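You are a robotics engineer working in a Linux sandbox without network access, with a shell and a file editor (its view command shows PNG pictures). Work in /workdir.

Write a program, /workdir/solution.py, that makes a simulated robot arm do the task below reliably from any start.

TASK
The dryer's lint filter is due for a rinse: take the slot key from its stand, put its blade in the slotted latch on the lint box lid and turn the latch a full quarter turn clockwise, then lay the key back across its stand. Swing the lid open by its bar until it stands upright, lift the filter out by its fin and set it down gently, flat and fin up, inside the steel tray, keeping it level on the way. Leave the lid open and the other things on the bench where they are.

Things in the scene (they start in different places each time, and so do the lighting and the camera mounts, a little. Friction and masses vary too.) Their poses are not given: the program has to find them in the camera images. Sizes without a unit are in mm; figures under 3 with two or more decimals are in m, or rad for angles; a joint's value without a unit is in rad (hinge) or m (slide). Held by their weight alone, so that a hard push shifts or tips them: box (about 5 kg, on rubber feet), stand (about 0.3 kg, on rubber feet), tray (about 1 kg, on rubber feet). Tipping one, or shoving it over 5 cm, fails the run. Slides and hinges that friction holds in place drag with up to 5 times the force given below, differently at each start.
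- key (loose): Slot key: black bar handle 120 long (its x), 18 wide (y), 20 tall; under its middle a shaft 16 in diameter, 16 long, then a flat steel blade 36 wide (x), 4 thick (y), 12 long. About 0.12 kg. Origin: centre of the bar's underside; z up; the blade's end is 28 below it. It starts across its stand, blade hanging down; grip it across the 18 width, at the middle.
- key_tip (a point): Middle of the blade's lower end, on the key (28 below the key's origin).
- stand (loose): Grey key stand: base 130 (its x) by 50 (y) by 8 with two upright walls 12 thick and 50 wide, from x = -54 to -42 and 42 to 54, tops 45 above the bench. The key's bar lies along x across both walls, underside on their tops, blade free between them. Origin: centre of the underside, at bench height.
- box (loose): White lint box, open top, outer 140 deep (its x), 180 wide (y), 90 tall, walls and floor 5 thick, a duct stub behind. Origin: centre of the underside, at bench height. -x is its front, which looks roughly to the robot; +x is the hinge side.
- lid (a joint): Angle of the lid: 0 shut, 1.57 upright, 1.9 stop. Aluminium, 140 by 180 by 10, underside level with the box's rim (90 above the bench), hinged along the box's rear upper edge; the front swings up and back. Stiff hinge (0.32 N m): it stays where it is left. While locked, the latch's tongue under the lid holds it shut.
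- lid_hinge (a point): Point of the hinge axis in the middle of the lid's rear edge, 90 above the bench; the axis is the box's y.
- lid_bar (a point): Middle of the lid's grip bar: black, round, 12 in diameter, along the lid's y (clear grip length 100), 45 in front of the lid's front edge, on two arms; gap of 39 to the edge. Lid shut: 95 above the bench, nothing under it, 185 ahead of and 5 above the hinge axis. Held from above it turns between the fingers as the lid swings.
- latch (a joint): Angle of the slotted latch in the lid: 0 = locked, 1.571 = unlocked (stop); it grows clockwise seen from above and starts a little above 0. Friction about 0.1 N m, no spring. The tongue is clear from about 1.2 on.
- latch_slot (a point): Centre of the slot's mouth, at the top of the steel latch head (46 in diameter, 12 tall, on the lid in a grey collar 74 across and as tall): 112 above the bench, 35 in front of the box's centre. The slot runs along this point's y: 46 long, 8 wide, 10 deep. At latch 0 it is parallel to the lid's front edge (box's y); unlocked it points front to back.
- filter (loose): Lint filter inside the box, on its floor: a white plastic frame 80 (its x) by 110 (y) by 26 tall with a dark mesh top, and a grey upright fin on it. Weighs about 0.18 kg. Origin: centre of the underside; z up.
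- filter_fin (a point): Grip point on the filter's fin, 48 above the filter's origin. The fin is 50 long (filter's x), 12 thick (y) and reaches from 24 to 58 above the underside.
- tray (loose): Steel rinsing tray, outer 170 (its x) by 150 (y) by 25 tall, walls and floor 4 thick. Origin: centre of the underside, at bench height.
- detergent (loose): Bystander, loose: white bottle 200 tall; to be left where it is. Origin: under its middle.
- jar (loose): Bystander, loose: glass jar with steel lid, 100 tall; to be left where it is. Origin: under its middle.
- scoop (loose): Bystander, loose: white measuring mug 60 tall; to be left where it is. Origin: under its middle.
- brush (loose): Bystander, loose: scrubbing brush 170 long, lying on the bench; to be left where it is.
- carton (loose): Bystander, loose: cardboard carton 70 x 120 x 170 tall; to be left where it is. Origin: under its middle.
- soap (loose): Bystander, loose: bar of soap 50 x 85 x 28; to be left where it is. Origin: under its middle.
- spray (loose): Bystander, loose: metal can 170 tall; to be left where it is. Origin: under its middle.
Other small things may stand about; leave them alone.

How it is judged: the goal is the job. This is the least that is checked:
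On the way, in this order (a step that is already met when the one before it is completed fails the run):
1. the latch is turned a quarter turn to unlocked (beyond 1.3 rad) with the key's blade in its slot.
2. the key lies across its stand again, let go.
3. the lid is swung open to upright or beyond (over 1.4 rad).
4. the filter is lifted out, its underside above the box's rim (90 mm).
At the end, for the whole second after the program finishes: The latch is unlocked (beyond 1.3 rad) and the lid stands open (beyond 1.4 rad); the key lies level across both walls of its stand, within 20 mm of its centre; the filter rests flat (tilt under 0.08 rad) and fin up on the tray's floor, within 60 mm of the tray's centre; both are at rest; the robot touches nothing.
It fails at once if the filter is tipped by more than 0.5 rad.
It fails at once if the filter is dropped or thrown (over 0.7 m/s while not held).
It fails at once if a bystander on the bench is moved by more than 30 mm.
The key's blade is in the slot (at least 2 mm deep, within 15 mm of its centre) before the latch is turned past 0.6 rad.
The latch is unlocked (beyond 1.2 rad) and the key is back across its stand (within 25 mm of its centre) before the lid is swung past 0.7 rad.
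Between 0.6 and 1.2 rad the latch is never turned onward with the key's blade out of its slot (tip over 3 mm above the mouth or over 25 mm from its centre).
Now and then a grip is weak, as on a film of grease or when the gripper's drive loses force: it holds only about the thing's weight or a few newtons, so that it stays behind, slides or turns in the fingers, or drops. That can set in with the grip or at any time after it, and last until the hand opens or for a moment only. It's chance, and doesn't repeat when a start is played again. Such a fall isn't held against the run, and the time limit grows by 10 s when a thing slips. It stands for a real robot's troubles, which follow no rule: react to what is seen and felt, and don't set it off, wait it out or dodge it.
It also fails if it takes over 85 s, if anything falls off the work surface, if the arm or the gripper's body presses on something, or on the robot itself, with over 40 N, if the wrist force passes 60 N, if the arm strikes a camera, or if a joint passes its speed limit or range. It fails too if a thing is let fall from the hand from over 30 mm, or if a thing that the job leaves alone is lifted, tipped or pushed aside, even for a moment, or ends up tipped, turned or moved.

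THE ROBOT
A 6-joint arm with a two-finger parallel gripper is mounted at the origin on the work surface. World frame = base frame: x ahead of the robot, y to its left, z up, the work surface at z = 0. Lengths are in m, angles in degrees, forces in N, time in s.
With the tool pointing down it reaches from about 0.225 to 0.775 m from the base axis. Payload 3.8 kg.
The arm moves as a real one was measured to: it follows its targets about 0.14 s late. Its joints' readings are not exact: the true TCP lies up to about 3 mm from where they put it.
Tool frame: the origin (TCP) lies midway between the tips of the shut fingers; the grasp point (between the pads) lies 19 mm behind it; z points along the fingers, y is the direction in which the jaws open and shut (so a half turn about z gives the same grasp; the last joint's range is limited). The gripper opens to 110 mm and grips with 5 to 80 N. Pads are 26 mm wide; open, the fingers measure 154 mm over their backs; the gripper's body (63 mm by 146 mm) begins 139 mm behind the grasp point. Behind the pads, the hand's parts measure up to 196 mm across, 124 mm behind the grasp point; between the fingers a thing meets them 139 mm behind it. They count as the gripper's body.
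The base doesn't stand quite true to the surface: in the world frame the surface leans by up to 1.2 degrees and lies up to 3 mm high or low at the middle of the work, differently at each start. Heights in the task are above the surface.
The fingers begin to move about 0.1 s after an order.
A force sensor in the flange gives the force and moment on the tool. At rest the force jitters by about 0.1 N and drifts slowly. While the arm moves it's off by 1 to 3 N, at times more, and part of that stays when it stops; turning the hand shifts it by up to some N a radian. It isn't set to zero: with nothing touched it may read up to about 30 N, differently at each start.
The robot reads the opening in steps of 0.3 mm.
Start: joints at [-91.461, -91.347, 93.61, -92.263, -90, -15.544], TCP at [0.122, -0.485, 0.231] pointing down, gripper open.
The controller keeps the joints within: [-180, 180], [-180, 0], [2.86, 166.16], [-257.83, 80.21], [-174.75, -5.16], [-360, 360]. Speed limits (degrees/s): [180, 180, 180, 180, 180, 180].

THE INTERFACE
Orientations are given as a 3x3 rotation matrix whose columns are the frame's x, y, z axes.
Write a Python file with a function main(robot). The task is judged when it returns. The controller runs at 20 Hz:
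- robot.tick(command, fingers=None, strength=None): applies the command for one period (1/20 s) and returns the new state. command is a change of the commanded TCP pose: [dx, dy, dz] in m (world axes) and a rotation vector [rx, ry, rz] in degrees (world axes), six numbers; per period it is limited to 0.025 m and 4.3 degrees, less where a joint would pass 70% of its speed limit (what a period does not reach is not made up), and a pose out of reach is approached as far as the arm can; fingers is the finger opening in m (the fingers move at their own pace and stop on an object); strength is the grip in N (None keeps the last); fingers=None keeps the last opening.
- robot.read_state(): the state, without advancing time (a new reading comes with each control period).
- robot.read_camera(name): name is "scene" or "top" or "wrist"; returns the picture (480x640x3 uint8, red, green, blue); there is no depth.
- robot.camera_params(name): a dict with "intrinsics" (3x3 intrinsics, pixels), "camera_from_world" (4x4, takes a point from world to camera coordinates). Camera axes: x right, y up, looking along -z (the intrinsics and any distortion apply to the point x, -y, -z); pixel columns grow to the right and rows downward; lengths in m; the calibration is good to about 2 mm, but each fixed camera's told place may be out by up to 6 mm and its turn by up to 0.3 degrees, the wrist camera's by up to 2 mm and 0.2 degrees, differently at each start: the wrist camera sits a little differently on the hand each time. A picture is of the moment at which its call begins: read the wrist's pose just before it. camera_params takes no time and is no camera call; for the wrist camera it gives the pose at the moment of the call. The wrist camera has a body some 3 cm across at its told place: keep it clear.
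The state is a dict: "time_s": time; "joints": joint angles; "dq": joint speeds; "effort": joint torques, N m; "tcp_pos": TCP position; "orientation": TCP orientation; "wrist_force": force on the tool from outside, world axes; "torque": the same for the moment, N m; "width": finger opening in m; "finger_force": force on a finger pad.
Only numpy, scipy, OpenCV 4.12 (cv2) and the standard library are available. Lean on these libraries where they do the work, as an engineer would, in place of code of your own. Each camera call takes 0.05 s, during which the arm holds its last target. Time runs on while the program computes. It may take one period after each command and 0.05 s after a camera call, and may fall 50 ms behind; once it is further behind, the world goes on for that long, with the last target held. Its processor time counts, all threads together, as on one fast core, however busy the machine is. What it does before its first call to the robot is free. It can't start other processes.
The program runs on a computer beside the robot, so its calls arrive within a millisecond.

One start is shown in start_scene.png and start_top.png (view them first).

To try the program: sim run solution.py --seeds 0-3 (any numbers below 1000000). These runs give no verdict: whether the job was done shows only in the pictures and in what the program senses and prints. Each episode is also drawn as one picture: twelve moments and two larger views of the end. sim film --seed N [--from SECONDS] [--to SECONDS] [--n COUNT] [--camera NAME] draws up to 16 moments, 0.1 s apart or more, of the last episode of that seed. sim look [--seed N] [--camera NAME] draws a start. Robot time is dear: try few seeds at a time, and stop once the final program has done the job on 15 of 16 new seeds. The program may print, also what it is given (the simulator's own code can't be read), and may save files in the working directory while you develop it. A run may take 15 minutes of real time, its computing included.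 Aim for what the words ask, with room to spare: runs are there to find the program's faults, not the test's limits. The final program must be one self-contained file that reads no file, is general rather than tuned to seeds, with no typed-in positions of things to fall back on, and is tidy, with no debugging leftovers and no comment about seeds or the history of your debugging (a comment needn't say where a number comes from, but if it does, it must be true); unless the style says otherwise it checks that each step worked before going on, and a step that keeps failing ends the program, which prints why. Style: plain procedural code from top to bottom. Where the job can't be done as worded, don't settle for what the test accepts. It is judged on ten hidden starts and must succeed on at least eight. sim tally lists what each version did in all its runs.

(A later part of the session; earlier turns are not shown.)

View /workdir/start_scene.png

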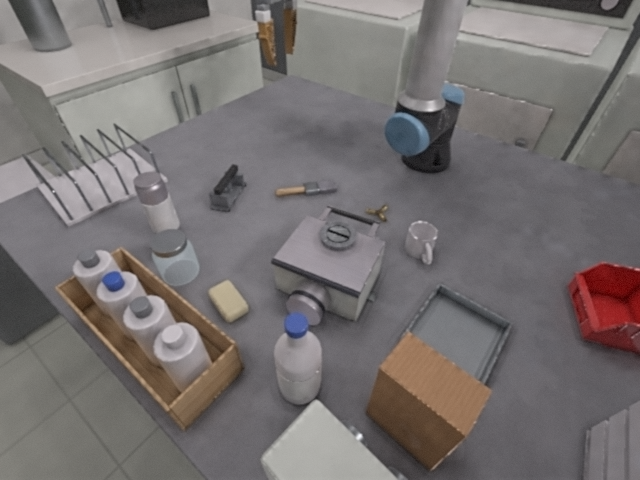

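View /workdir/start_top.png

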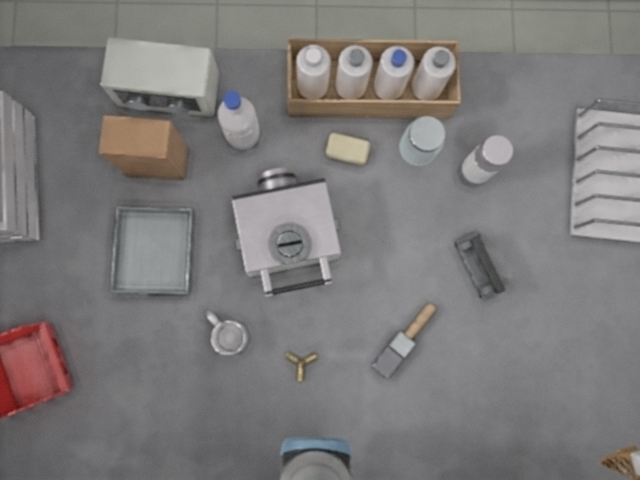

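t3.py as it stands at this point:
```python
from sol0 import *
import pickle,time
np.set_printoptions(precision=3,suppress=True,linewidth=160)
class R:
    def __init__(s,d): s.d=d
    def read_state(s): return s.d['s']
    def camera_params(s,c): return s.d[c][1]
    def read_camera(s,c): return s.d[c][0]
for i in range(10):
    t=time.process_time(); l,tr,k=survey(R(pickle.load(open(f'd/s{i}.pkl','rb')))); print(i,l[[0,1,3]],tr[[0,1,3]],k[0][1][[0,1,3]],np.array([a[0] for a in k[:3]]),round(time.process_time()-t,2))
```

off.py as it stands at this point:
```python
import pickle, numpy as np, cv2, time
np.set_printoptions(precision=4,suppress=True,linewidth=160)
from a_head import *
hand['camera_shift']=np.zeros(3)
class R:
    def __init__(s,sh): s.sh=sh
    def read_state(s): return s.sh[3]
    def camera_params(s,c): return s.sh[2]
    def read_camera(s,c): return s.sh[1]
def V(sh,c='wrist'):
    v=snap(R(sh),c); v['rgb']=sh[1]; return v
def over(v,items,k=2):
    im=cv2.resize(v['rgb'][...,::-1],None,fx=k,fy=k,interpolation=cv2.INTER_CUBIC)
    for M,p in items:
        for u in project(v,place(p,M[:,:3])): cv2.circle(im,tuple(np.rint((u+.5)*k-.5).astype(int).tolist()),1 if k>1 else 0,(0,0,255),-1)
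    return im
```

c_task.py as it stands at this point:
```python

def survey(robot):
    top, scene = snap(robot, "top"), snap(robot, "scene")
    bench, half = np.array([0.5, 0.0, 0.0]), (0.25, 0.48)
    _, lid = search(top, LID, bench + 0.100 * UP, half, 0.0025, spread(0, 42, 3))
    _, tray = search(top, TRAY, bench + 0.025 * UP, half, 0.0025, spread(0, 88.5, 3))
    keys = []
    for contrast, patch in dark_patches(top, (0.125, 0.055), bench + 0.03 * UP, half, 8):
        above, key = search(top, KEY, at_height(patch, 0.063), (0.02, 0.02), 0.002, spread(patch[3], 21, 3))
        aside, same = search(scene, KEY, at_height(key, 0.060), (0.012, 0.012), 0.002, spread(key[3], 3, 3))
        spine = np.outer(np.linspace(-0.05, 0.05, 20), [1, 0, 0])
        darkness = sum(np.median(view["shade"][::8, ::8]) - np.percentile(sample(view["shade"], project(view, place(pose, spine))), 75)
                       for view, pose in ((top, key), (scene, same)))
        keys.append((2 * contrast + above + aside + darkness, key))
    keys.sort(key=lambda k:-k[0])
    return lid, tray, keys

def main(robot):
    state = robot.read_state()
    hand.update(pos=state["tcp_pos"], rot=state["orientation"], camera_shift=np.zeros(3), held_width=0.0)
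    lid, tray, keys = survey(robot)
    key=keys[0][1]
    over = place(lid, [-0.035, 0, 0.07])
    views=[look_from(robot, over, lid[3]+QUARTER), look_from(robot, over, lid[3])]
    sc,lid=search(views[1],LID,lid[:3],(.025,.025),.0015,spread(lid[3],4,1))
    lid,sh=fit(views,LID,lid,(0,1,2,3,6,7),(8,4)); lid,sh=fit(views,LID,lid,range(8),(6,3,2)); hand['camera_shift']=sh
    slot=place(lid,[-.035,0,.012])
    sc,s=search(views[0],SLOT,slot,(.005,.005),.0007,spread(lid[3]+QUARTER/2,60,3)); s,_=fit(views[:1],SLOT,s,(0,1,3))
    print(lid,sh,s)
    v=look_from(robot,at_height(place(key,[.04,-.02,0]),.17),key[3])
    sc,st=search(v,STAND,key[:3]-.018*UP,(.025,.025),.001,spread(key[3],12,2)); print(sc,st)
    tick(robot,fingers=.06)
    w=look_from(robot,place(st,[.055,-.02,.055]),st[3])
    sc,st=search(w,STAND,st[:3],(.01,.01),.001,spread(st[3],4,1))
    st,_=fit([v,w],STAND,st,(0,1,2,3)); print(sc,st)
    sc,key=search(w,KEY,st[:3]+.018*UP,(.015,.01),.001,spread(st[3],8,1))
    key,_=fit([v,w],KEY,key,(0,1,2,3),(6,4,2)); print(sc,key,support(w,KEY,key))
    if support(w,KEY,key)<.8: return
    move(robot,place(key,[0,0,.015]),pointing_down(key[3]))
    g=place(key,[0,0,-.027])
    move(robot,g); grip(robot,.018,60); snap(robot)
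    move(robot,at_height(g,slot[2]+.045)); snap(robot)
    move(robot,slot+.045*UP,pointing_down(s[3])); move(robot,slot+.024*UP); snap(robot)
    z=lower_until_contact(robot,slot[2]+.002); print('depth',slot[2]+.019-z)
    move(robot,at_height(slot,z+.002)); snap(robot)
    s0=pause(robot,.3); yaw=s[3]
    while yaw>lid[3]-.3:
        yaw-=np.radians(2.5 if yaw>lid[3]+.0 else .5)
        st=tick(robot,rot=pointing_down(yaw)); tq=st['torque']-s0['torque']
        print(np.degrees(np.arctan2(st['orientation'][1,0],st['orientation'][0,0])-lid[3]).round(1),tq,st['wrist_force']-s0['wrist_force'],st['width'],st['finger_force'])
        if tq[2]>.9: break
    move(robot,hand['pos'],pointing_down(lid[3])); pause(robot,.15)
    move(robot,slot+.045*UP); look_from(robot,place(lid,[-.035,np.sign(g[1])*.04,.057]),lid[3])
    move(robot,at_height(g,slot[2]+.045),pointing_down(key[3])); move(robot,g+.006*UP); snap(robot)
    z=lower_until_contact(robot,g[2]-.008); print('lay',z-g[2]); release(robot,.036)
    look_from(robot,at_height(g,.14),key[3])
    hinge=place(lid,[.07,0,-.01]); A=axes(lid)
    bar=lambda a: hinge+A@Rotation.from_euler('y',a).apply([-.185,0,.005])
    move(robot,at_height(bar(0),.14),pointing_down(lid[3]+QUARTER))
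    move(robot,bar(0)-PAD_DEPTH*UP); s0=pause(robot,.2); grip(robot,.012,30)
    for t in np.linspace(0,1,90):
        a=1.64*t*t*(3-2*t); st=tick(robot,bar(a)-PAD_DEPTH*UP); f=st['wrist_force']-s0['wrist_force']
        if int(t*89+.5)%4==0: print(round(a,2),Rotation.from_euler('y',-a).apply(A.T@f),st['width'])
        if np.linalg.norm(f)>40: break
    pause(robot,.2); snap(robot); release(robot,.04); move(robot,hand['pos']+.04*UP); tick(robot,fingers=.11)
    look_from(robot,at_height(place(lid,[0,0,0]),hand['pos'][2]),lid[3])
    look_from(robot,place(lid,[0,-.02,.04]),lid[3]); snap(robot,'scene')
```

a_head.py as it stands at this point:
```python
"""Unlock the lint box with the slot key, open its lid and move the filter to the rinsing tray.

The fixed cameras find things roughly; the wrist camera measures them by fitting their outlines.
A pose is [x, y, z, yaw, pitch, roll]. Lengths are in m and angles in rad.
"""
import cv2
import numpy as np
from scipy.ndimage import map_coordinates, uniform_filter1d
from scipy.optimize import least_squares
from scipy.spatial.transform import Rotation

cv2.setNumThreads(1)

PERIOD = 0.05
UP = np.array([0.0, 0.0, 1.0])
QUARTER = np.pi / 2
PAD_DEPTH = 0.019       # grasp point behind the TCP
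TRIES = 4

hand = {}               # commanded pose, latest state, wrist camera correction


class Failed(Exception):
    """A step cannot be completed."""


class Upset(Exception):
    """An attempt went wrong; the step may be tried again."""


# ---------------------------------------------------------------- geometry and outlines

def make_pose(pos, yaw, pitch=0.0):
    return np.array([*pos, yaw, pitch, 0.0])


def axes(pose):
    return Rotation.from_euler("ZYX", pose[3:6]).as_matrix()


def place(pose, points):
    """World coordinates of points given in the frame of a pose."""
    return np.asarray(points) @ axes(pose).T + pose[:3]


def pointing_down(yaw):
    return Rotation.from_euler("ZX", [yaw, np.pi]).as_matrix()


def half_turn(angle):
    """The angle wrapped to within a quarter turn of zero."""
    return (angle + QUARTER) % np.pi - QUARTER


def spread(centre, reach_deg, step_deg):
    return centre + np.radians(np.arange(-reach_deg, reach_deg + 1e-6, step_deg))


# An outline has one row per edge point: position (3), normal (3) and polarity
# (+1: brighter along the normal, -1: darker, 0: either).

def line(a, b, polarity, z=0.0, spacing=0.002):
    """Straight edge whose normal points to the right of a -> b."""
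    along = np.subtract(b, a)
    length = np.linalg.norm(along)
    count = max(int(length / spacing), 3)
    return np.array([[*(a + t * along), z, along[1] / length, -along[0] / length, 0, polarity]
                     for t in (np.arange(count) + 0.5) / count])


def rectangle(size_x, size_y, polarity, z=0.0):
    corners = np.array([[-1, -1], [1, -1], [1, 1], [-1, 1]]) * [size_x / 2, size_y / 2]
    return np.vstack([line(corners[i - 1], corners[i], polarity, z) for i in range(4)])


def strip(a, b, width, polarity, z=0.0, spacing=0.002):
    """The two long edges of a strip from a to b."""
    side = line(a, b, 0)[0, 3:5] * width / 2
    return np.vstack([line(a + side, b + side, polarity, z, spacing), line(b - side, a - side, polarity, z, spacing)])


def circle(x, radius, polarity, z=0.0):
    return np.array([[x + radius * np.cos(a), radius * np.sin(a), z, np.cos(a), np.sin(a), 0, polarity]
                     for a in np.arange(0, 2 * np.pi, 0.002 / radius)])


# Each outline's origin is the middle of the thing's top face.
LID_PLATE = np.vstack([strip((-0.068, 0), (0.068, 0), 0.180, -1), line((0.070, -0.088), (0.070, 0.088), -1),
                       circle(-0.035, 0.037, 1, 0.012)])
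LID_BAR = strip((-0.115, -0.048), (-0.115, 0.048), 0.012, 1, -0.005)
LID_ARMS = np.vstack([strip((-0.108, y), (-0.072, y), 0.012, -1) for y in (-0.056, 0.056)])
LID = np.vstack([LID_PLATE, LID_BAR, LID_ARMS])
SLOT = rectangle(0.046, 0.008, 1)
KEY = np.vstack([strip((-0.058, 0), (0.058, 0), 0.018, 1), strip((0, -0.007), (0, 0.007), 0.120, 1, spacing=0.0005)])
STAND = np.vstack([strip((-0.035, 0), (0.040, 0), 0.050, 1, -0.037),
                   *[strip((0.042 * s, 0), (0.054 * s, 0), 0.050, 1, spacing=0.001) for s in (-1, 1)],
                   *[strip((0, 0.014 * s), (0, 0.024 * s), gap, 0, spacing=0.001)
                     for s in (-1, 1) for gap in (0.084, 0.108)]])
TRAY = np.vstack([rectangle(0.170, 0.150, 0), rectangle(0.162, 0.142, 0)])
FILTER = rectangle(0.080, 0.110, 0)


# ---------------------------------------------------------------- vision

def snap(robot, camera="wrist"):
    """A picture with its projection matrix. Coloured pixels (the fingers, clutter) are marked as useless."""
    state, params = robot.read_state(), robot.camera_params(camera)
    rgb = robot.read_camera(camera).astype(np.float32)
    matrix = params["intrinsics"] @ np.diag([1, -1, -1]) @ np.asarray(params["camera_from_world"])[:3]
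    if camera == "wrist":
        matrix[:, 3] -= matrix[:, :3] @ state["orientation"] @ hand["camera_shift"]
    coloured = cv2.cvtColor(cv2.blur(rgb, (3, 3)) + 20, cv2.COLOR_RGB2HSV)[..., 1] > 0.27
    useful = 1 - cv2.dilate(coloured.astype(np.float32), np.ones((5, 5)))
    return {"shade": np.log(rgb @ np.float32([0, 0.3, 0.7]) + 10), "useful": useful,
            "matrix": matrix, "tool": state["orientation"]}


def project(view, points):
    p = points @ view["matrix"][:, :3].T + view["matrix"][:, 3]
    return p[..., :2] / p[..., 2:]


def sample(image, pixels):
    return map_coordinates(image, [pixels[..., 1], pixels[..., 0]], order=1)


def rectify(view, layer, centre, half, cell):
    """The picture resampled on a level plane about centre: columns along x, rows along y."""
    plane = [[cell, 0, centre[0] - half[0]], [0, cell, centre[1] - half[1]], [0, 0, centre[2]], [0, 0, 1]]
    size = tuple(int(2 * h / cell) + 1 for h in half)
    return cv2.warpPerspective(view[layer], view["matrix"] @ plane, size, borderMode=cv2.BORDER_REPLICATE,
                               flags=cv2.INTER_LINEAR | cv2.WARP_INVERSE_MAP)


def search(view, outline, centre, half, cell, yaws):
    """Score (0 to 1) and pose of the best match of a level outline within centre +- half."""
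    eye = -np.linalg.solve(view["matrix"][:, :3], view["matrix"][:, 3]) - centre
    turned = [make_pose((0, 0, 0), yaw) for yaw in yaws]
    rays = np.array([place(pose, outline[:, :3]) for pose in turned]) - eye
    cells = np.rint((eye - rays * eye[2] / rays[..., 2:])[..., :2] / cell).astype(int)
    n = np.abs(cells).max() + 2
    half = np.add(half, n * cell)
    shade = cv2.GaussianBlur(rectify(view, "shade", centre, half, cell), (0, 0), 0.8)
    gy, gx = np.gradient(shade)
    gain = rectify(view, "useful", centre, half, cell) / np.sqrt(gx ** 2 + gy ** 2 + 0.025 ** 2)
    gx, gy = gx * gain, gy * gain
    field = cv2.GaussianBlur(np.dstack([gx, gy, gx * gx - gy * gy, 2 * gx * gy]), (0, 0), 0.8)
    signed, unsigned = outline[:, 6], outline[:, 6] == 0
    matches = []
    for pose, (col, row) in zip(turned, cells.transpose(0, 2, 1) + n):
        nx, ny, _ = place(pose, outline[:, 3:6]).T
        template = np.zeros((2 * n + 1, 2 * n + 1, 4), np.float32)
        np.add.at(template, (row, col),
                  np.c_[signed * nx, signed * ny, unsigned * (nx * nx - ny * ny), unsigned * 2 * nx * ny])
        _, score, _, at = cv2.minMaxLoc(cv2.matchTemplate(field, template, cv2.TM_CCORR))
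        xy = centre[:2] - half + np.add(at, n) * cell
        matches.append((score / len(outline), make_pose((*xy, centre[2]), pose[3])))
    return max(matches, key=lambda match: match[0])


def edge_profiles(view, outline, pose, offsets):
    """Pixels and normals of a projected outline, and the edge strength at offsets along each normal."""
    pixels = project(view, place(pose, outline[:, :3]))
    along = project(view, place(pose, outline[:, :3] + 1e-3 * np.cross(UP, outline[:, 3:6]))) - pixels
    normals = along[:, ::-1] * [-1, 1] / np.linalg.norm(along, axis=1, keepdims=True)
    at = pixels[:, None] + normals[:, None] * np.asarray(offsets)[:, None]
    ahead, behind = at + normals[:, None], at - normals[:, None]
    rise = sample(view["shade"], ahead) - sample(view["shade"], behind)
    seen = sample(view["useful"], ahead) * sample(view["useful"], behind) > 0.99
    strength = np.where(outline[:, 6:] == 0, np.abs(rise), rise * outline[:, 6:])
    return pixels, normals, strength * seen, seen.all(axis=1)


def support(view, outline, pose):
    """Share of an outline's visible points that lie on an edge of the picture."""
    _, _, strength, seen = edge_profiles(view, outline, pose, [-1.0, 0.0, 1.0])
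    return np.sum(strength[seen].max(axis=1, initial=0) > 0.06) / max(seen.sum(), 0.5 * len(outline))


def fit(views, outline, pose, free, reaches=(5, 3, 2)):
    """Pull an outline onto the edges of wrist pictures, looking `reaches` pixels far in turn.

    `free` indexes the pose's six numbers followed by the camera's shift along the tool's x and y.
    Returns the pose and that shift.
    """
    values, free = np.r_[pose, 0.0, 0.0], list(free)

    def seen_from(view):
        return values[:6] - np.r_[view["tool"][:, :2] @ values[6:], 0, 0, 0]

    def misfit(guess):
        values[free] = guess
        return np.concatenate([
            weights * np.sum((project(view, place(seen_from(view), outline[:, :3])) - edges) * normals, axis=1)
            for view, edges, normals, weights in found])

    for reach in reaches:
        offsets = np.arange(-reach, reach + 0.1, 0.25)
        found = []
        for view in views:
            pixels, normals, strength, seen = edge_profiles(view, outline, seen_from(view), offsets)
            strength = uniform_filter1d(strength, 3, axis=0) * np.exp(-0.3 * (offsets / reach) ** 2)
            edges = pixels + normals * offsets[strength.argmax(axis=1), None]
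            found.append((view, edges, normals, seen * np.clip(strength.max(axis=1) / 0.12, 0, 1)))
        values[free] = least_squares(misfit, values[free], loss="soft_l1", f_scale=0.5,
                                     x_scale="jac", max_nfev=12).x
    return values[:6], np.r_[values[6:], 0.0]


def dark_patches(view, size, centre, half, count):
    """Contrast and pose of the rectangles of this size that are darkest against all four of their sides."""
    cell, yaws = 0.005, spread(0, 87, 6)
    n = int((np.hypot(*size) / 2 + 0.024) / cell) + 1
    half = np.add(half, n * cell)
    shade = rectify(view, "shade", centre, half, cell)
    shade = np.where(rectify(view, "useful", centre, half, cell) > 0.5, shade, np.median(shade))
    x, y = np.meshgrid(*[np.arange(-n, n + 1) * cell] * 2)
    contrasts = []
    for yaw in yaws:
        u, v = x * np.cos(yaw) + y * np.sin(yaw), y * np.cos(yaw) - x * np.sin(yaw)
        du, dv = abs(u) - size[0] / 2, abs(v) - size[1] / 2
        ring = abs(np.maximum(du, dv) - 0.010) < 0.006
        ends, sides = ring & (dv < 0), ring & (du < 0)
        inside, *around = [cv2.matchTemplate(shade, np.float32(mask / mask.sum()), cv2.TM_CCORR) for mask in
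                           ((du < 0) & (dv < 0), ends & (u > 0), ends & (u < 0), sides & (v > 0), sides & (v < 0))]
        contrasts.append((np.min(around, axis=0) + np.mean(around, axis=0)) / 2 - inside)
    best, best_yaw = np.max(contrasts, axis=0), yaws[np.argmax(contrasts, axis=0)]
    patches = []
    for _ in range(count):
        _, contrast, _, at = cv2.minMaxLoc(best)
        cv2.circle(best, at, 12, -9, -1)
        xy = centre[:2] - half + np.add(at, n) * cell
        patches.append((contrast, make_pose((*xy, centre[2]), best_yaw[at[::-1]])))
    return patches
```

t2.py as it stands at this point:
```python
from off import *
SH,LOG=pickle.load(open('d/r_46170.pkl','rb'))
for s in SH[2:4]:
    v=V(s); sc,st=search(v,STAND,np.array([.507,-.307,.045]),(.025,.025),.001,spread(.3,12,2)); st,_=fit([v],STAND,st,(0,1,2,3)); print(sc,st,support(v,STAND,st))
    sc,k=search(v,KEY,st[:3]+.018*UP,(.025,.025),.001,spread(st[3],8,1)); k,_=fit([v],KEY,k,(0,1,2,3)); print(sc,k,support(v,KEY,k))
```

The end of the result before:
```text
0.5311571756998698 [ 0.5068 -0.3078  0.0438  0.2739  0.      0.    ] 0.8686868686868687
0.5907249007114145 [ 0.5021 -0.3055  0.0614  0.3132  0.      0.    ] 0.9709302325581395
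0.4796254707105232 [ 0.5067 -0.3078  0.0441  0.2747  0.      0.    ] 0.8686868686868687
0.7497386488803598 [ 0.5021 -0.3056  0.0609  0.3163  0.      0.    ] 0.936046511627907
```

```bash
cd /workdir; cat a_head.py b_mot.py c_task.py > sol0.py; cat sol0.py wrap.py > dev.py; python3 t3.py && sim run dev.py --seeds 1
```

```text
0 [ 0.593 -0.022 -0.209] [ 0.52  0.35 -0.34] [ 0.505 -0.307  0.314] [3.127 1.597 1.01 ] 1.34
1 [0.573 0.052 0.209] [0.478 0.33  0.026] [ 0.484 -0.345  0.314] [2.278 1.681 1.566] 1.35
2 [ 0.573 -0.022 -0.209] [ 0.518  0.333 -0.236] [ 0.487 -0.321 -0.524] [2.64  1.841 1.749] 1.41
3 [ 0.557 -0.027  0.052] [ 0.46   0.315 -0.026] [ 0.52  -0.354 -0.419] [3.154 1.799 1.629] 1.35
4 [ 0.6    0.005 -0.209] [0.51  0.32  0.026] [ 0.531 -0.32  -0.314] [3.392 1.782 1.195] 1.34
5 [ 0.6   -0.012  0.   ] [ 0.478  0.343 -0.288] [ 0.49  -0.332  0.209] [2.946 2.176 2.117] 1.37
6 [ 0.583 -0.017 -0.052] [ 0.52  -0.353  0.236] [ 0.541  0.337 -0.262] [2.792 2.065 1.855] 1.36
7 [ 0.585  0.037 -0.105] [ 0.49   0.34  -0.183] [ 0.528 -0.337  0.471] [2.985 1.641 1.638] 1.33
8 [0.57  0.045 0.105] [ 0.463 -0.333 -0.183] [ 0.526  0.32  -0.157] [2.659 1.737 1.157] 1.33
9 [ 0.605 -0.017  0.105] [ 0.463 -0.333 -0.288] [0.527 0.36  0.471] [2.965 1.99  1.743] 1.31
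seed 1: ran (11.02 s, 1.77 s of it while the program computed)
  peaks (forces smoothed over 0.04 s; joint_speed as a share of its limit): {'wrist_N': 1.43, 'joint_speed': 0.43}
  printed:
    [ 0.5835  0.0438  0.0975  0.2002  0.002  -0.0147] [-0.0021 -0.0028  0.    ] [0.5531 0.0375 0.1096 1.6999 0.     0.    ]
    0.25628236327508486 [ 0.495  -0.37    0.045   0.1047  0.      0.    ]
    0.34259553389115766 [ 0.4955 -0.3676  0.0381  0.0162  0.      0.    ]
    0.5819786870202353 [ 0.5094 -0.3679  0.0543 -0.0229  0.      0.    ] 0.5872093023255814
    d/r_11087.pkl
seed 1 drawn, picture: /workdir/pics/film_14_1.png
1 run
```

```bash
cd /workdir; cat > t2.py <<'E'
from off import *
SH,LOG=pickle.load(open('d/r_11087.pkl','rb'))
hand['camera_shift']=np.array([-.0021,-.0028,0])
st=np.array([0.4955,-0.3676,0.0381,0.0162,0,0]);k=np.array([0.5094,-0.3679,0.0543,-0.0229,0,0])
v,w=V(SH[4]),V(SH[5])
cv2.imwrite('m.png',np.hstack([over(a,it,4)[0:1200,900:1500] for a,it in ((v,[]),(w,[]),(w,[(STAND,st),(KEY,k)]))]))
E
python3 t2.py
```

View /workdir/m.png

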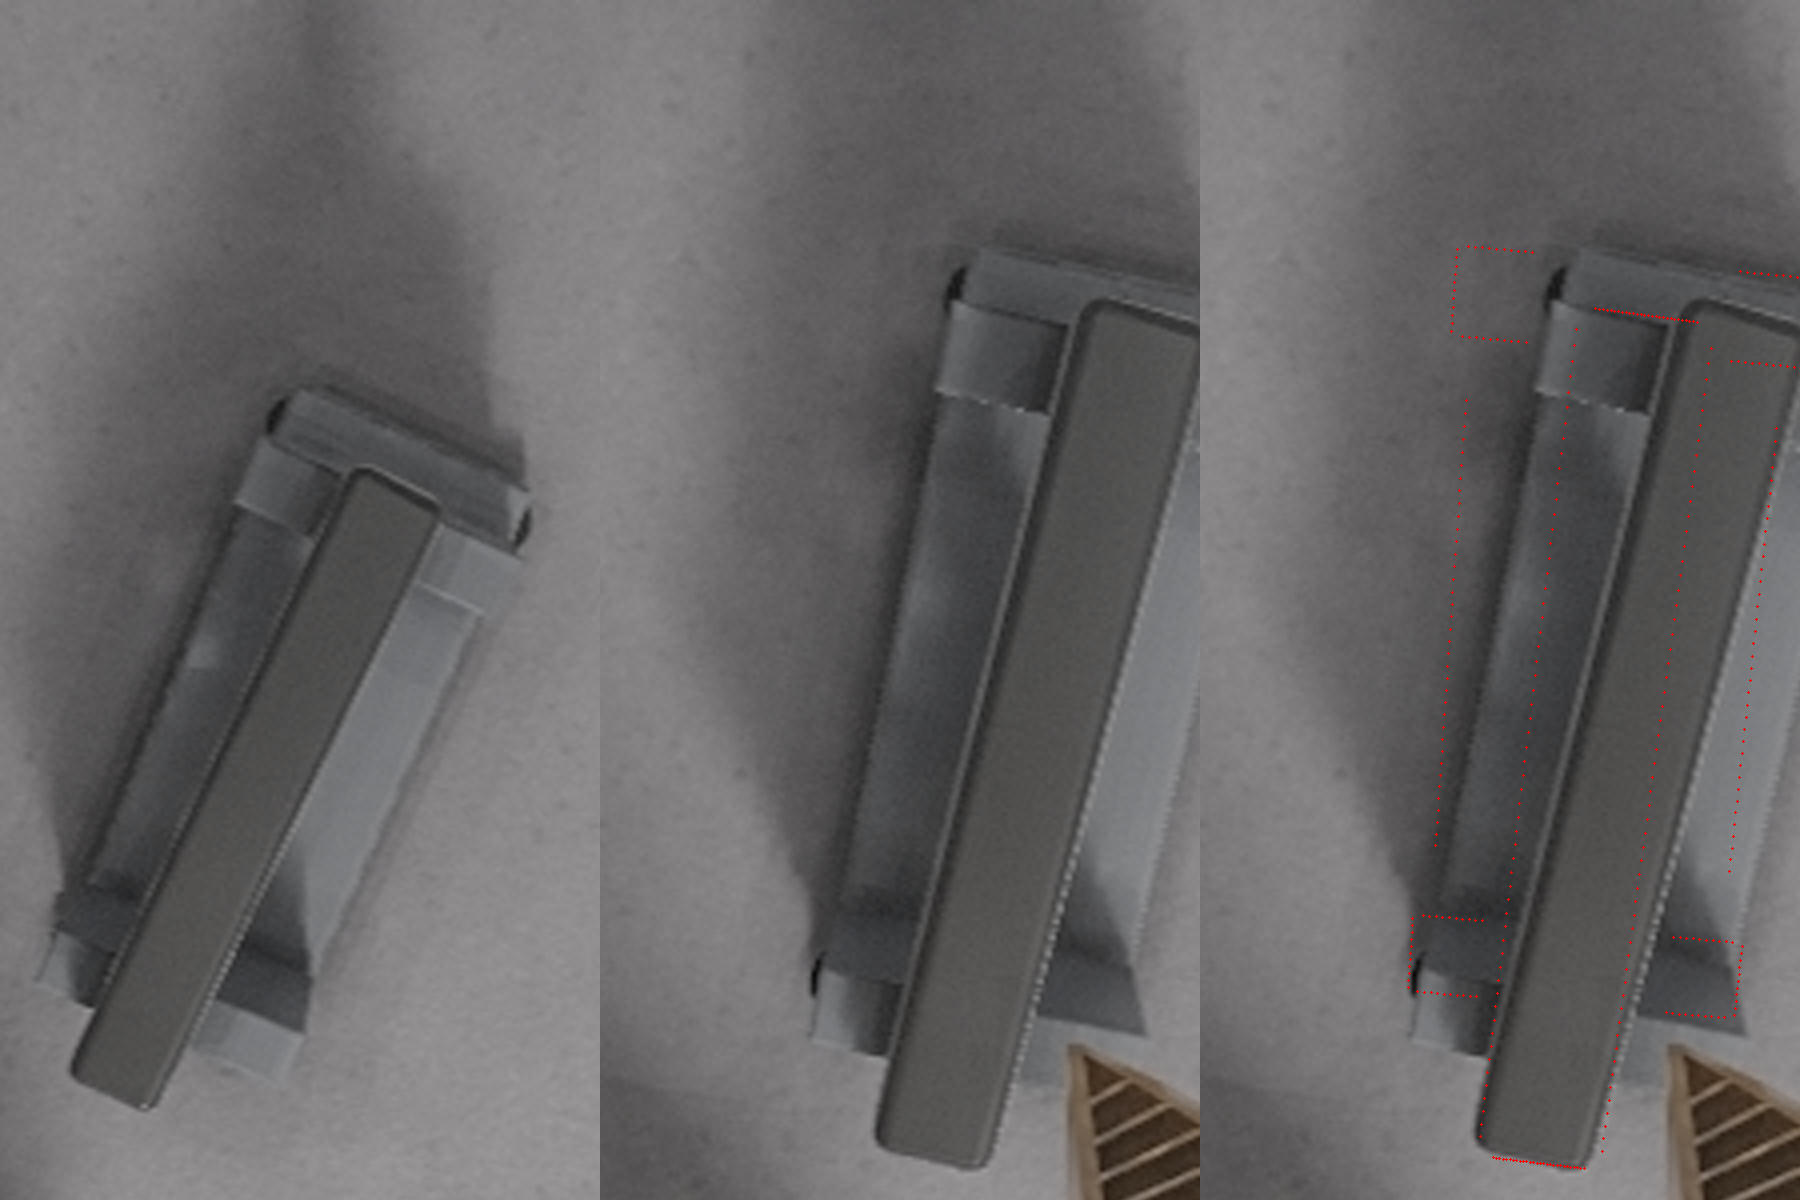

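```bash
cd /workdir; python3 - <<'E'
s=open('c_task.py').read()
s=s[:s.index("    over = place")]+'''    move(robot,at_height(place(key,[.04,-.02,0]),.22),pointing_down(key[3]))
    look_from(robot,at_height(place(key,[.04,-.02,0]),.17),key[3])
    look_from(robot,at_height(place(key,[.045,-.02,0]),.10),key[3])
    robot.LOG.append(key)
'''
open('g.py','w').write(open('a_head.py').read()+open('b_mot.py').read()+s+open('wrap.py').read().replace('d/r_','d/g_'))
E
sim run g.py --seeds 5-12 | grep -E "seed.*:.*s\b|pkl|rror"
cat > t2.py <<'E'
from off import *
import glob
ims=[]
D=[(pickle.load(open(f,'rb'))) for f in sorted(glob.glob('d/g_*'))]
D=[(S[2:4],L[-1]) for S,L in D]+[(pickle.load(open('d/r_11087.pkl','rb'))[0][4:6],make_pose((.484,-.345,.063),.314))]
pickle.dump(D,open('d/stands.pkl','wb'))
for S,k0 in D:
  print(k0)
  for s in S:
    v=V(s); sc,st=search(v,STAND,k0[:3]-.018*UP,(.03,.03),.001,spread(k0[3],36,1.5)); st,_=fit([v],STAND,st,(0,1,2,3))
    sk,k=search(v,KEY,k0[:3],(.03,.03),.001,spread(k0[3],36,1.5)); k,_=fit([v],KEY,k,(0,1,2,3)); print('  ',round(sc,2),st[:4],support(v,STAND,st).round(2),'|',round(sk,2),k[:4],support(v,KEY,k).round(2))
  ims.append(over(v,[(STAND,st),(KEY,k)],3)[60:960,690:1290])
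ims.append(ims[0]*0)
cv2.imwrite('m.png',np.vstack([np.hstack(ims[:5]),np.hstack(ims[5:10])]))
E
python3 t2.py
```

View /workdir/m.png

```text
seed 5: ran (6.58 s, 1.43 s of it while the program computed)
    d/g_17080.pkl
seed 6: ran (8.01 s, 1.51 s of it while the program computed)
    d/g_41644.pkl
seed 7: ran (6.47 s, 1.52 s of it while the program computed)
    d/g_24066.pkl
seed 8: ran (7.86 s, 1.46 s of it while the program computed)
    d/g_2920.pkl
seed 9: ran (8.11 s, 1.46 s of it while the program computed)
    d/g_43238.pkl
seed 10: ran (6.6 s, 1.5 s of it while the program computed)
    d/g_30572.pkl
seed 11: ran (8.14 s, 1.54 s of it while the program computed)
    d/g_66515.pkl
seed 12: ran (5.21 s, 1.51 s of it while the program computed)
    d/g_39765.pkl
seed 5 drawn, picture: /workdir/pics/film_22_5.png
seed 6 drawn, picture: /workdir/pics/film_22_6.png
seed 7 drawn, picture: /workdir/pics/film_22_7.png
seed 8 drawn, picture: /workdir/pics/film_22_8.png
seed 9 drawn, picture: /workdir/pics/film_22_9.png
seed 10 drawn, picture: /workdir/pics/film_22_10.png
seed 11 drawn, picture: /workdir/pics/film_22_11.png
seed 12 drawn, picture: /workdir/pics/film_22_12.png
[ 0.49   -0.332   0.063   0.2094  0.      0.    ]
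   0.51 [ 0.4859 -0.3557  0.0414  0.2429] 0.76 | 0.59 [ 0.4988 -0.3492  0.0522  0.2513] 0.99
   0.44 [ 0.4857 -0.355   0.0395  0.2297] 0.66 | 0.61 [ 0.4942 -0.3491  0.0645  0.2451] 0.91
[ 0.528  -0.337   0.063   0.4712  0.      0.    ]
   0.53 [ 0.527  -0.3365  0.0391  0.3867] 0.95 | 0.72 [ 0.5257 -0.3363  0.0569  0.4364] 0.91
   0.52 [ 0.5269 -0.3362  0.0387  0.3867] 0.96 | 0.69 [ 0.5254 -0.3358  0.0569  0.4405] 0.97
[ 0.526   0.32    0.063  -0.1571  0.      0.    ]
   0.51 [ 0.5221  0.327   0.0451 -0.1737] 0.63 | 0.74 [ 0.5317  0.3252  0.0579 -0.1756] 0.98
   0.45 [ 0.5332  0.3252  0.0446 -0.1555] 0.64 | 0.72 [ 0.5312  0.3253  0.0585 -0.1756] 1.0
[ 0.495  -0.297   0.063   0.3142  0.      0.    ]
   0.52 [ 0.4879 -0.3145  0.0473  0.4173] 0.79 | 0.7 [ 0.4992 -0.3036  0.0572  0.3799] 0.93
   0.53 [ 0.4988 -0.308   0.0424  0.4086] 0.91 | 0.69 [ 0.4993 -0.3038  0.0581  0.3533] 0.87
{'time_s': 3.9083, 'joints': array([-46.2624, -73.7795,  75.1223, -91.3457, -89.992 , 153.9939]), 'dq': array([ 8.0956,  7.8171, -9.4522,  1.5922,  0.7548, 40.8972]), 'effort': array([-11.1824, -48.5329, -15.4931,  -2.6945,  -0.4499,  -1.6378]), 'tcp_pos': array([ 0.519 , -0.3485,  0.2206]), 'orientation': array([[ 0.9382, -0.3462,  0.0001],
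       [-0.3462, -0.9382,  0.0001],
       [ 0.0001, -0.0001, -1.    ]]), 'wrist_force': array([ 8.6482, 14.6695, -3.3691]), 'torque': array([-0.4802, -0.3165,  0.1306]), 'finger_force': 0.0, 'width': 0.110424, 'cmd': array([-0.0157, -0.0055,  0.0004,  0.    ,  0.    ,  0.    ]), 'k': {}, 'cp': array([ 0.5131, -0.3506,  0.2208])}
[ 0.541   0.337   0.063  -0.2618  0.      0.    ]
   0.42 [ 0.5692  0.3185  0.04   -0.2424] 0.62 | 0.74 [ 0.5475  0.339   0.0641 -0.2464] 1.0
   0.4 [ 0.5411  0.3332  0.0481 -0.2017] 0.62 | 0.7 [ 0.547   0.3393  0.0642 -0.2477] 1.0
[0.527  0.36   0.063  0.4712 0.     0.    ]
   0.45 [0.5124 0.3458 0.0431 0.5262] 0.63 | 0.67 [0.521  0.361  0.0552 0.4849] 0.98
   0.41 [0.5084 0.3528 0.0419 0.4859] 0.61 | 0.66 [0.5205 0.3611 0.0563 0.4835] 0.99
[ 0.458   0.349   0.063  -0.4189  0.      0.    ]
   0.48 [ 0.4637  0.3578  0.0408 -0.4453] 0.89 | 0.61 [ 0.4597  0.3413  0.048  -0.429 ] 0.8
   0.39 [ 0.4755  0.3566  0.0424 -0.4691] 0.64 | 0.55 [ 0.4688  0.348   0.0589 -0.2931] 0.58
[ 0.484 -0.345  0.063  0.314  0.     0.   ]
   0.45 [ 0.5079 -0.3655  0.0447 -0.1037] 0.63 | 0.56 [ 0.5114 -0.3689  0.0569 -0.0664] 0.6
   0.5 [ 0.4952 -0.3646  0.0457 -0.1098] 0.68 | 0.58 [ 0.5096 -0.3706  0.0599 -0.0246] 0.54
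```

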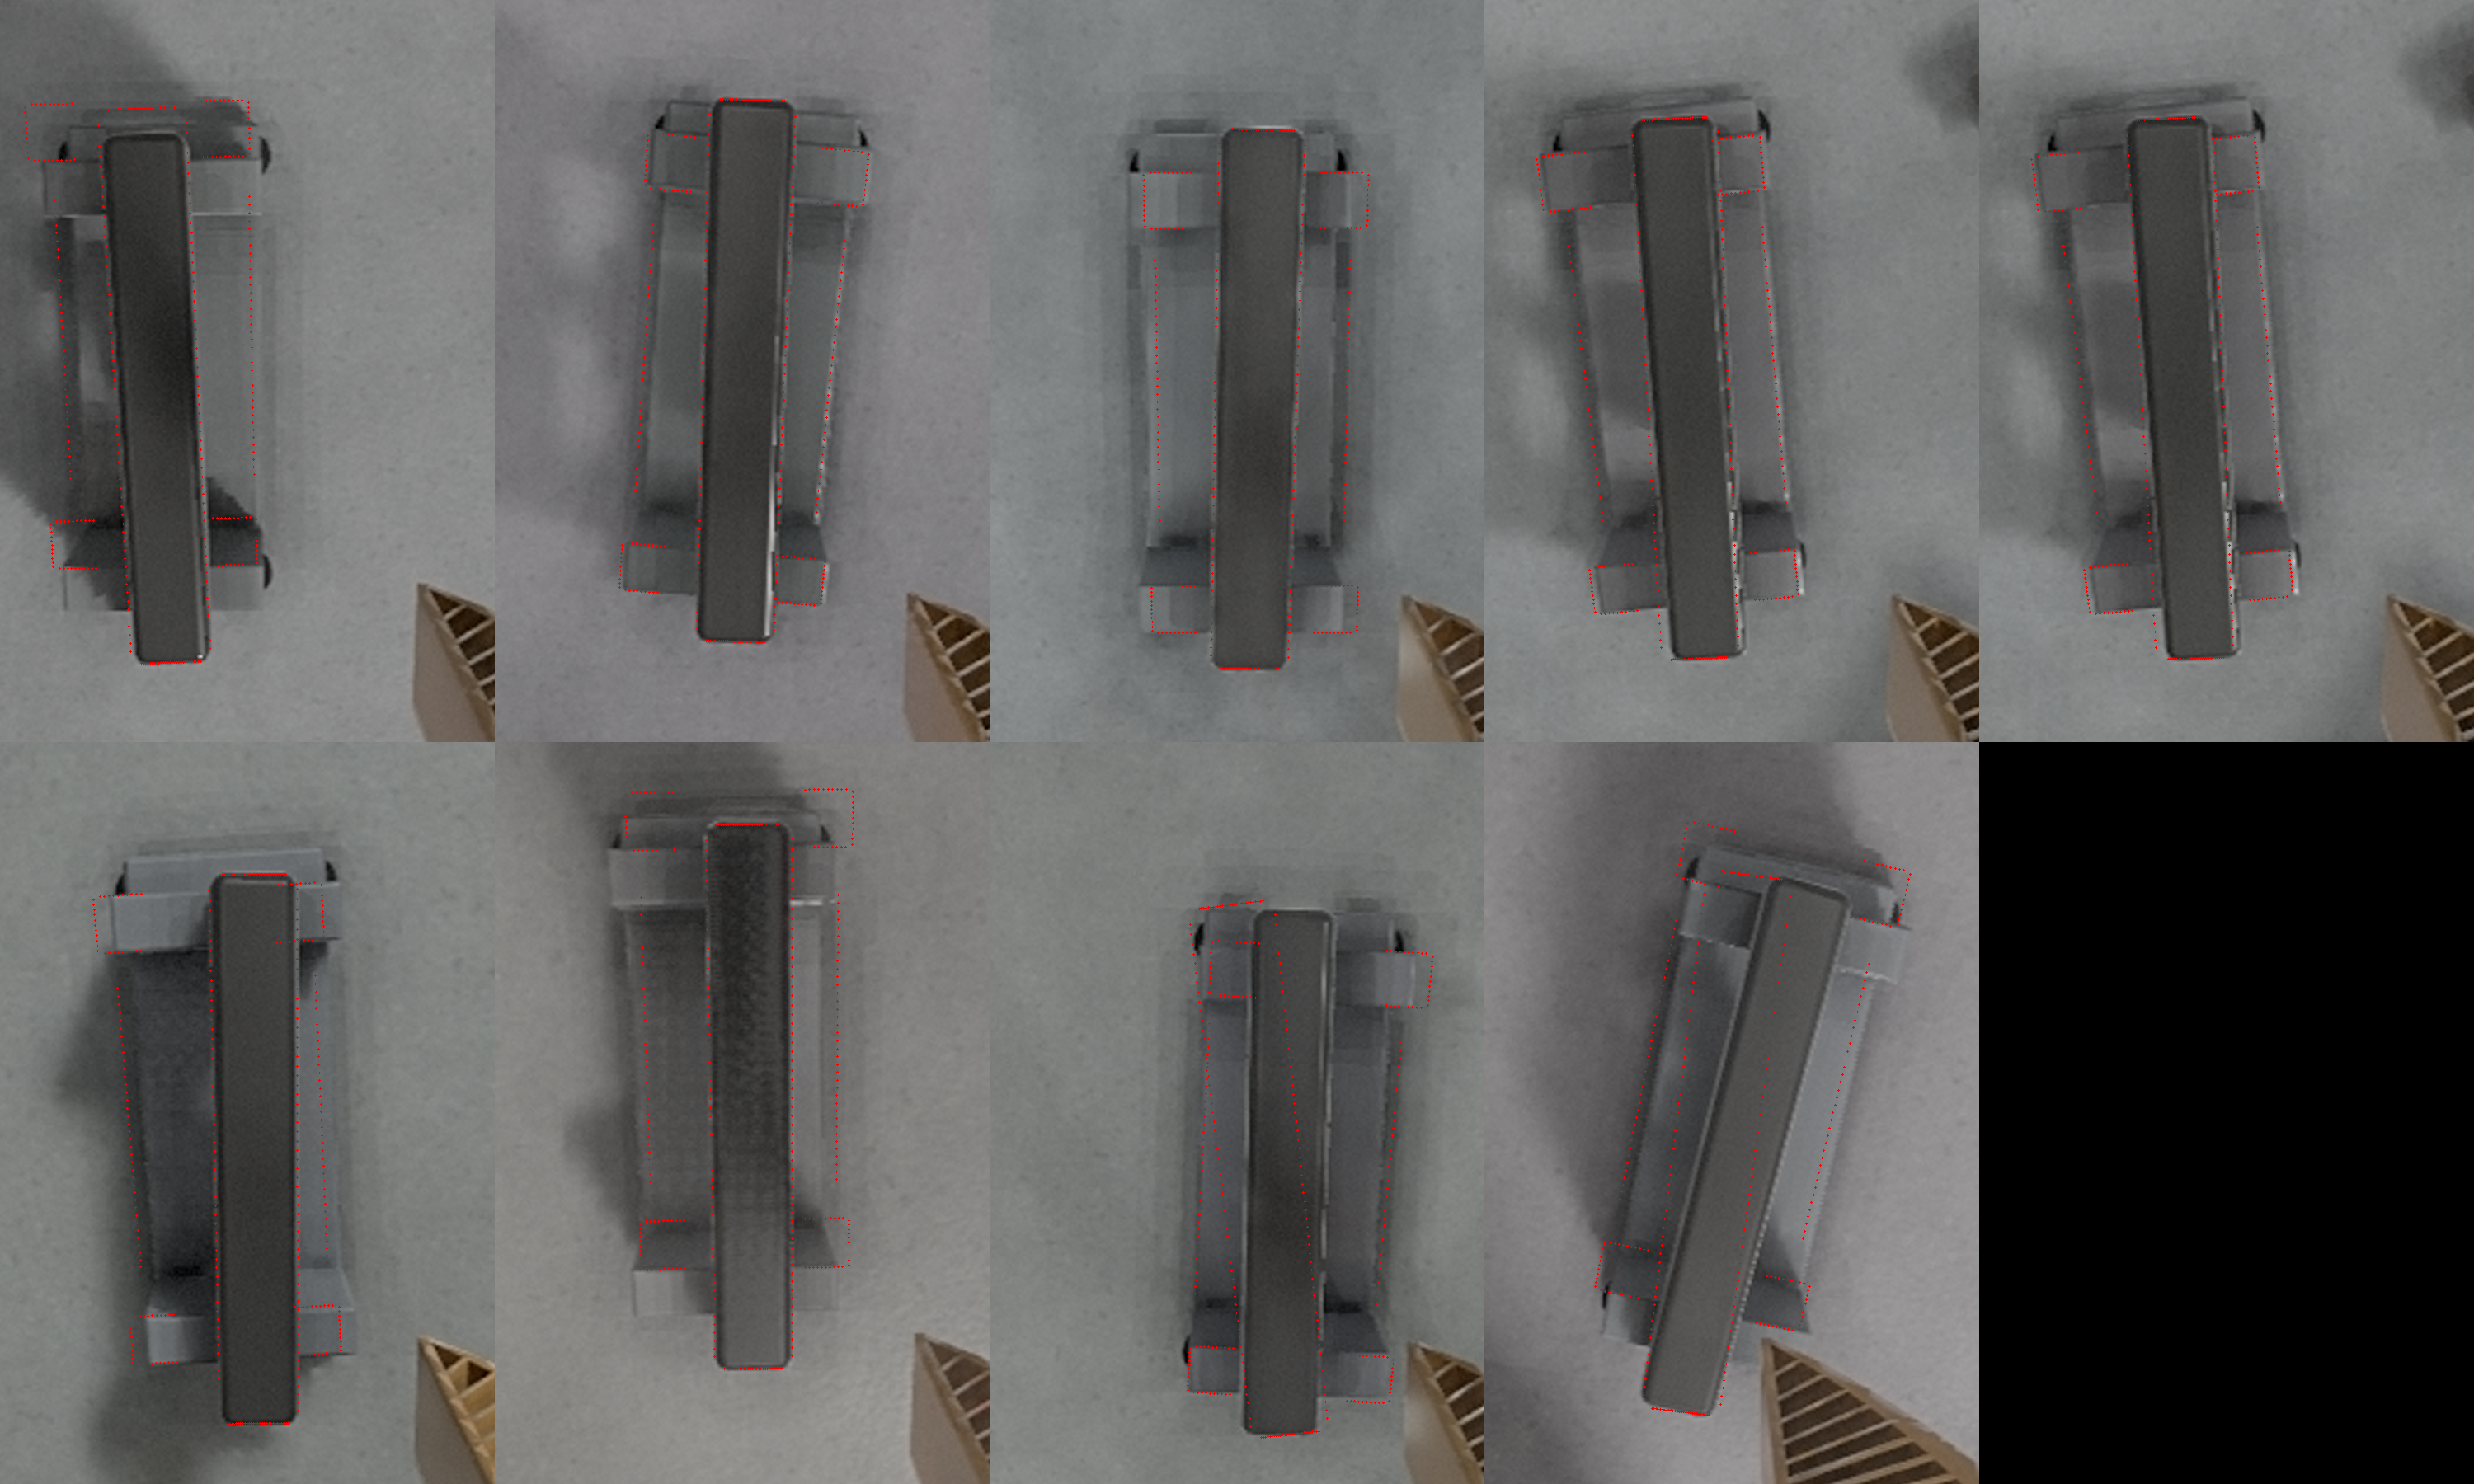

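```bash
cd /workdir; python3 - <<'E'
import pickle,glob,numpy as np
np.set_printoptions(precision=1,suppress=True,linewidth=160)
for f in sorted(glob.glob('d/g_*')):
    L=[l for l in pickle.load(open(f,'rb'))[1] if isinstance(l,dict)]
    F=np.array([l['wrist_force'] for l in L]); T=np.array([l['orientation'].T@l['wrist_force'] for l in L])
    print(f,F[0],F[-1],'world',np.linalg.norm(F-F[0],axis=1).max().round(1),'tool',np.linalg.norm(T-T[0],axis=1).max().round(1),np.linalg.norm(F[8:]-F[:-8],axis=1).max().round(1))
s=open('a_head.py').read()
a=s.index("KEY = np"); b=s.index("TRAY = ")
s=s[:a]+'''KEY_SHAPE = rectangle(0.120, 0.018, 1)
KEY = np.vstack([strip((-0.057, 0), (0.057, 0), 0.0165, SEAM), strip((0, -0.006), (0, 0.006), 0.1185, SEAM, spacing=0.0005)])
'''+s[b:]
s=s.replace("# (+1: brighter along the normal, -1: darker, 0: either).\n","# (+1: brighter along the normal, -1: darker, 0: either, SEAM: a thin dark line).\nSEAM = 2\n\n")
a=s.index("    gy, gx = np.gradient(shade)"); b=s.index("    matches = []")
s=s[:a]+'''    useful = rectify(view, "useful", centre, half, cell)
    gy, gx = np.gradient(shade)
    if outline[0, 6] == SEAM:
        (gxy, gxx), gyy = np.gradient(gx), np.gradient(gy, axis=0)
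        gain = useful * (gxx + gyy > 0) / np.sqrt((gxx - gyy) ** 2 + 4 * gxy ** 2 + 0.02 ** 2)
        field = np.dstack([(gxx - gyy) * gain, 2 * gxy * gain])
    else:
        gain = useful / np.sqrt(gx ** 2 + gy ** 2 + 0.025 ** 2)
        gx, gy = gx * gain, gy * gain
        field = np.dstack([gx * gx - gy * gy, 2 * gx * gy, gx, gy])
    signed = outline[:, 6] * (np.abs(outline[:, 6]) == 1)
    unsigned = signed == 0
    layers = 4 if signed.any() else 2
    field = cv2.GaussianBlur(field[..., :layers], (0, 0), 0.8)
'''+s[b:]
s=s.replace("np.c_[signed * nx, signed * ny, unsigned * (nx * nx - ny * ny), unsigned * 2 * nx * ny])","np.c_[unsigned * (nx * nx - ny * ny), unsigned * 2 * nx * ny, signed * nx, signed * ny][:, :layers])").replace("2 * n + 1, 4)","2 * n + 1, layers)")
s=s.replace('''    strength = np.where(outline[:, 6:] == 0, np.abs(rise), rise * outline[:, 6:])
''','''    strength = np.where(outline[:, 6:] == 0, np.abs(rise), rise * outline[:, 6:])
    if outline[0, 6] == SEAM:
        strength = (sample(view["shade"], 2 * ahead - at) + sample(view["shade"], 2 * behind - at)) / 2 - sample(view["shade"], at)
''')
open('a_head.py','w').write(s)
E
cat > t2.py <<'E'
from off import *
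D=[d for d in pickle.load(open('d/stands.pkl','rb')) if d[0]]+[(pickle.load(open('d/r_46170.pkl','rb'))[0][2:4],make_pose((.507,-.307,.063),.314))]
ims=[]
for S,k0 in D:
  print(k0)
  for s in S:
    v=V(s); t=time.process_time()
    sk,k=search(v,KEY,np.r_[k0[:2],.061],(.03,.03),.0008,spread(k0[3],36,1.2)); k,_=fit([v],KEY,k,(0,1,2,3)); print('  ',round(sk,2),k[:4],support(v,KEY,k).round(2),round(time.process_time()-t,2))
  ims.append(over(v,[(KEY,k)],2)[40:740,460:860])
cv2.imwrite('m.png',np.vstack([np.hstack(ims[:5]),np.hstack(ims[5:10])]))
E
python3 t2.py
```

```text
d/g_17080.pkl [ 1.4 -9.7 -1.9] [  6.9 -12.2  -1.4] world 6.6 tool 20.7 4.4
d/g_24066.pkl [ 2.3 -7.8  1. ] [  1.7 -11.9   1.6] world 5.2 tool 12.8 4.4
d/g_2920.pkl [-0.4  0.   7.3] [ 0.6 11.6  7.5] world 12.9 tool 12.7 5.5
d/g_30572.pkl [ 2.8 14.6  8.6] [ 5.1 16.4  8.8] world 4.7 tool 21.3 3.7
d/g_39765.pkl [ 4.  11.1 -2.9] [ 8.6 14.7 -3.4] world 5.9 tool 24.3 5.1
d/g_41644.pkl [-4.2 11.3  1.2] [-3.7  2.5  0.9] world 9.8 tool 17.4 6.2
d/g_43238.pkl [-4.6 -3.  -5.9] [-7.8 -5.5 -6.5] world 5.3 tool 10.9 4.3
d/g_66515.pkl [-6.9  4.6 -5.2] [-8.5  8.4 -5.4] world 5.6 tool 18.0 3.8
[ 0.49   -0.332   0.063   0.2094  0.      0.    ]
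   0.52 [ 0.4987 -0.3492  0.0523  0.2512] 0.99 0.21
   0.45 [ 0.4967 -0.3488  0.0581  0.2515] 1.0 0.2
[ 0.528  -0.337   0.063   0.4712  0.      0.    ]
   0.52 [ 0.5255 -0.3361  0.0574  0.4434] 0.99 0.19
   0.49 [ 0.5253 -0.3357  0.0574  0.4418] 1.0 0.19
[ 0.526   0.32    0.063  -0.1571  0.      0.    ]
   0.44 [ 0.5316  0.3253  0.0581 -0.1749] 0.95 0.2
   0.43 [ 0.531   0.3253  0.0594 -0.1762] 1.0 0.19
[ 0.495  -0.297   0.063   0.3142  0.      0.    ]
   0.51 [ 0.5085 -0.3173  0.0537  0.3759] 0.67 0.19
   0.48 [ 0.4988 -0.303   0.0588  0.3804] 0.98 0.19
[ 0.541   0.337   0.063  -0.2618  0.      0.    ]
   0.55 [ 0.5474  0.339   0.0645 -0.2477] 1.0 0.2
   0.56 [ 0.5469  0.3394  0.065  -0.2485] 1.0 0.2
[0.527  0.36   0.063  0.4712 0.     0.    ]
   0.5 [0.5209 0.3609 0.0558 0.4854] 0.99 0.2
   0.45 [0.5205 0.3608 0.0574 0.4931] 0.93 0.19
[ 0.458   0.349   0.063  -0.4189  0.      0.    ]
   0.41 [ 0.4731  0.3527  0.0532 -0.4205] 0.86 0.19
   0.4 [ 0.4722  0.3526  0.0549 -0.4232] 0.99 0.2
[ 0.484 -0.345  0.063  0.314  0.     0.   ]
   0.52 [ 0.5108 -0.3648  0.0588 -0.1406] 0.96 0.2
   0.56 [ 0.5096 -0.3647  0.061  -0.1443] 1.0 0.2
[ 0.507 -0.307  0.063  0.314  0.     0.   ]
   0.51 [ 0.502  -0.3056  0.0618  0.3146] 0.98 0.2
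   0.51 [ 0.502  -0.3055  0.0616  0.3157] 0.97 0.21
Traceback (most recent call last):
  File "/workdir/t2.py", line 10, in <module>
    cv2.imwrite('m.png',np.vstack([np.hstack(ims[:5]),np.hstack(ims[5:10])]))
                        ~~~~~~~~~^^^^^^^^^^^^^^^^^^^^^^^^^^^^^^^^^^^^^^^^^^^
ValueError: all the input array dimensions except for the concatenation axis must match exactly, but along dimension 1, the array at index 0 has size 2000 and the array at index 1 has size 1600
```

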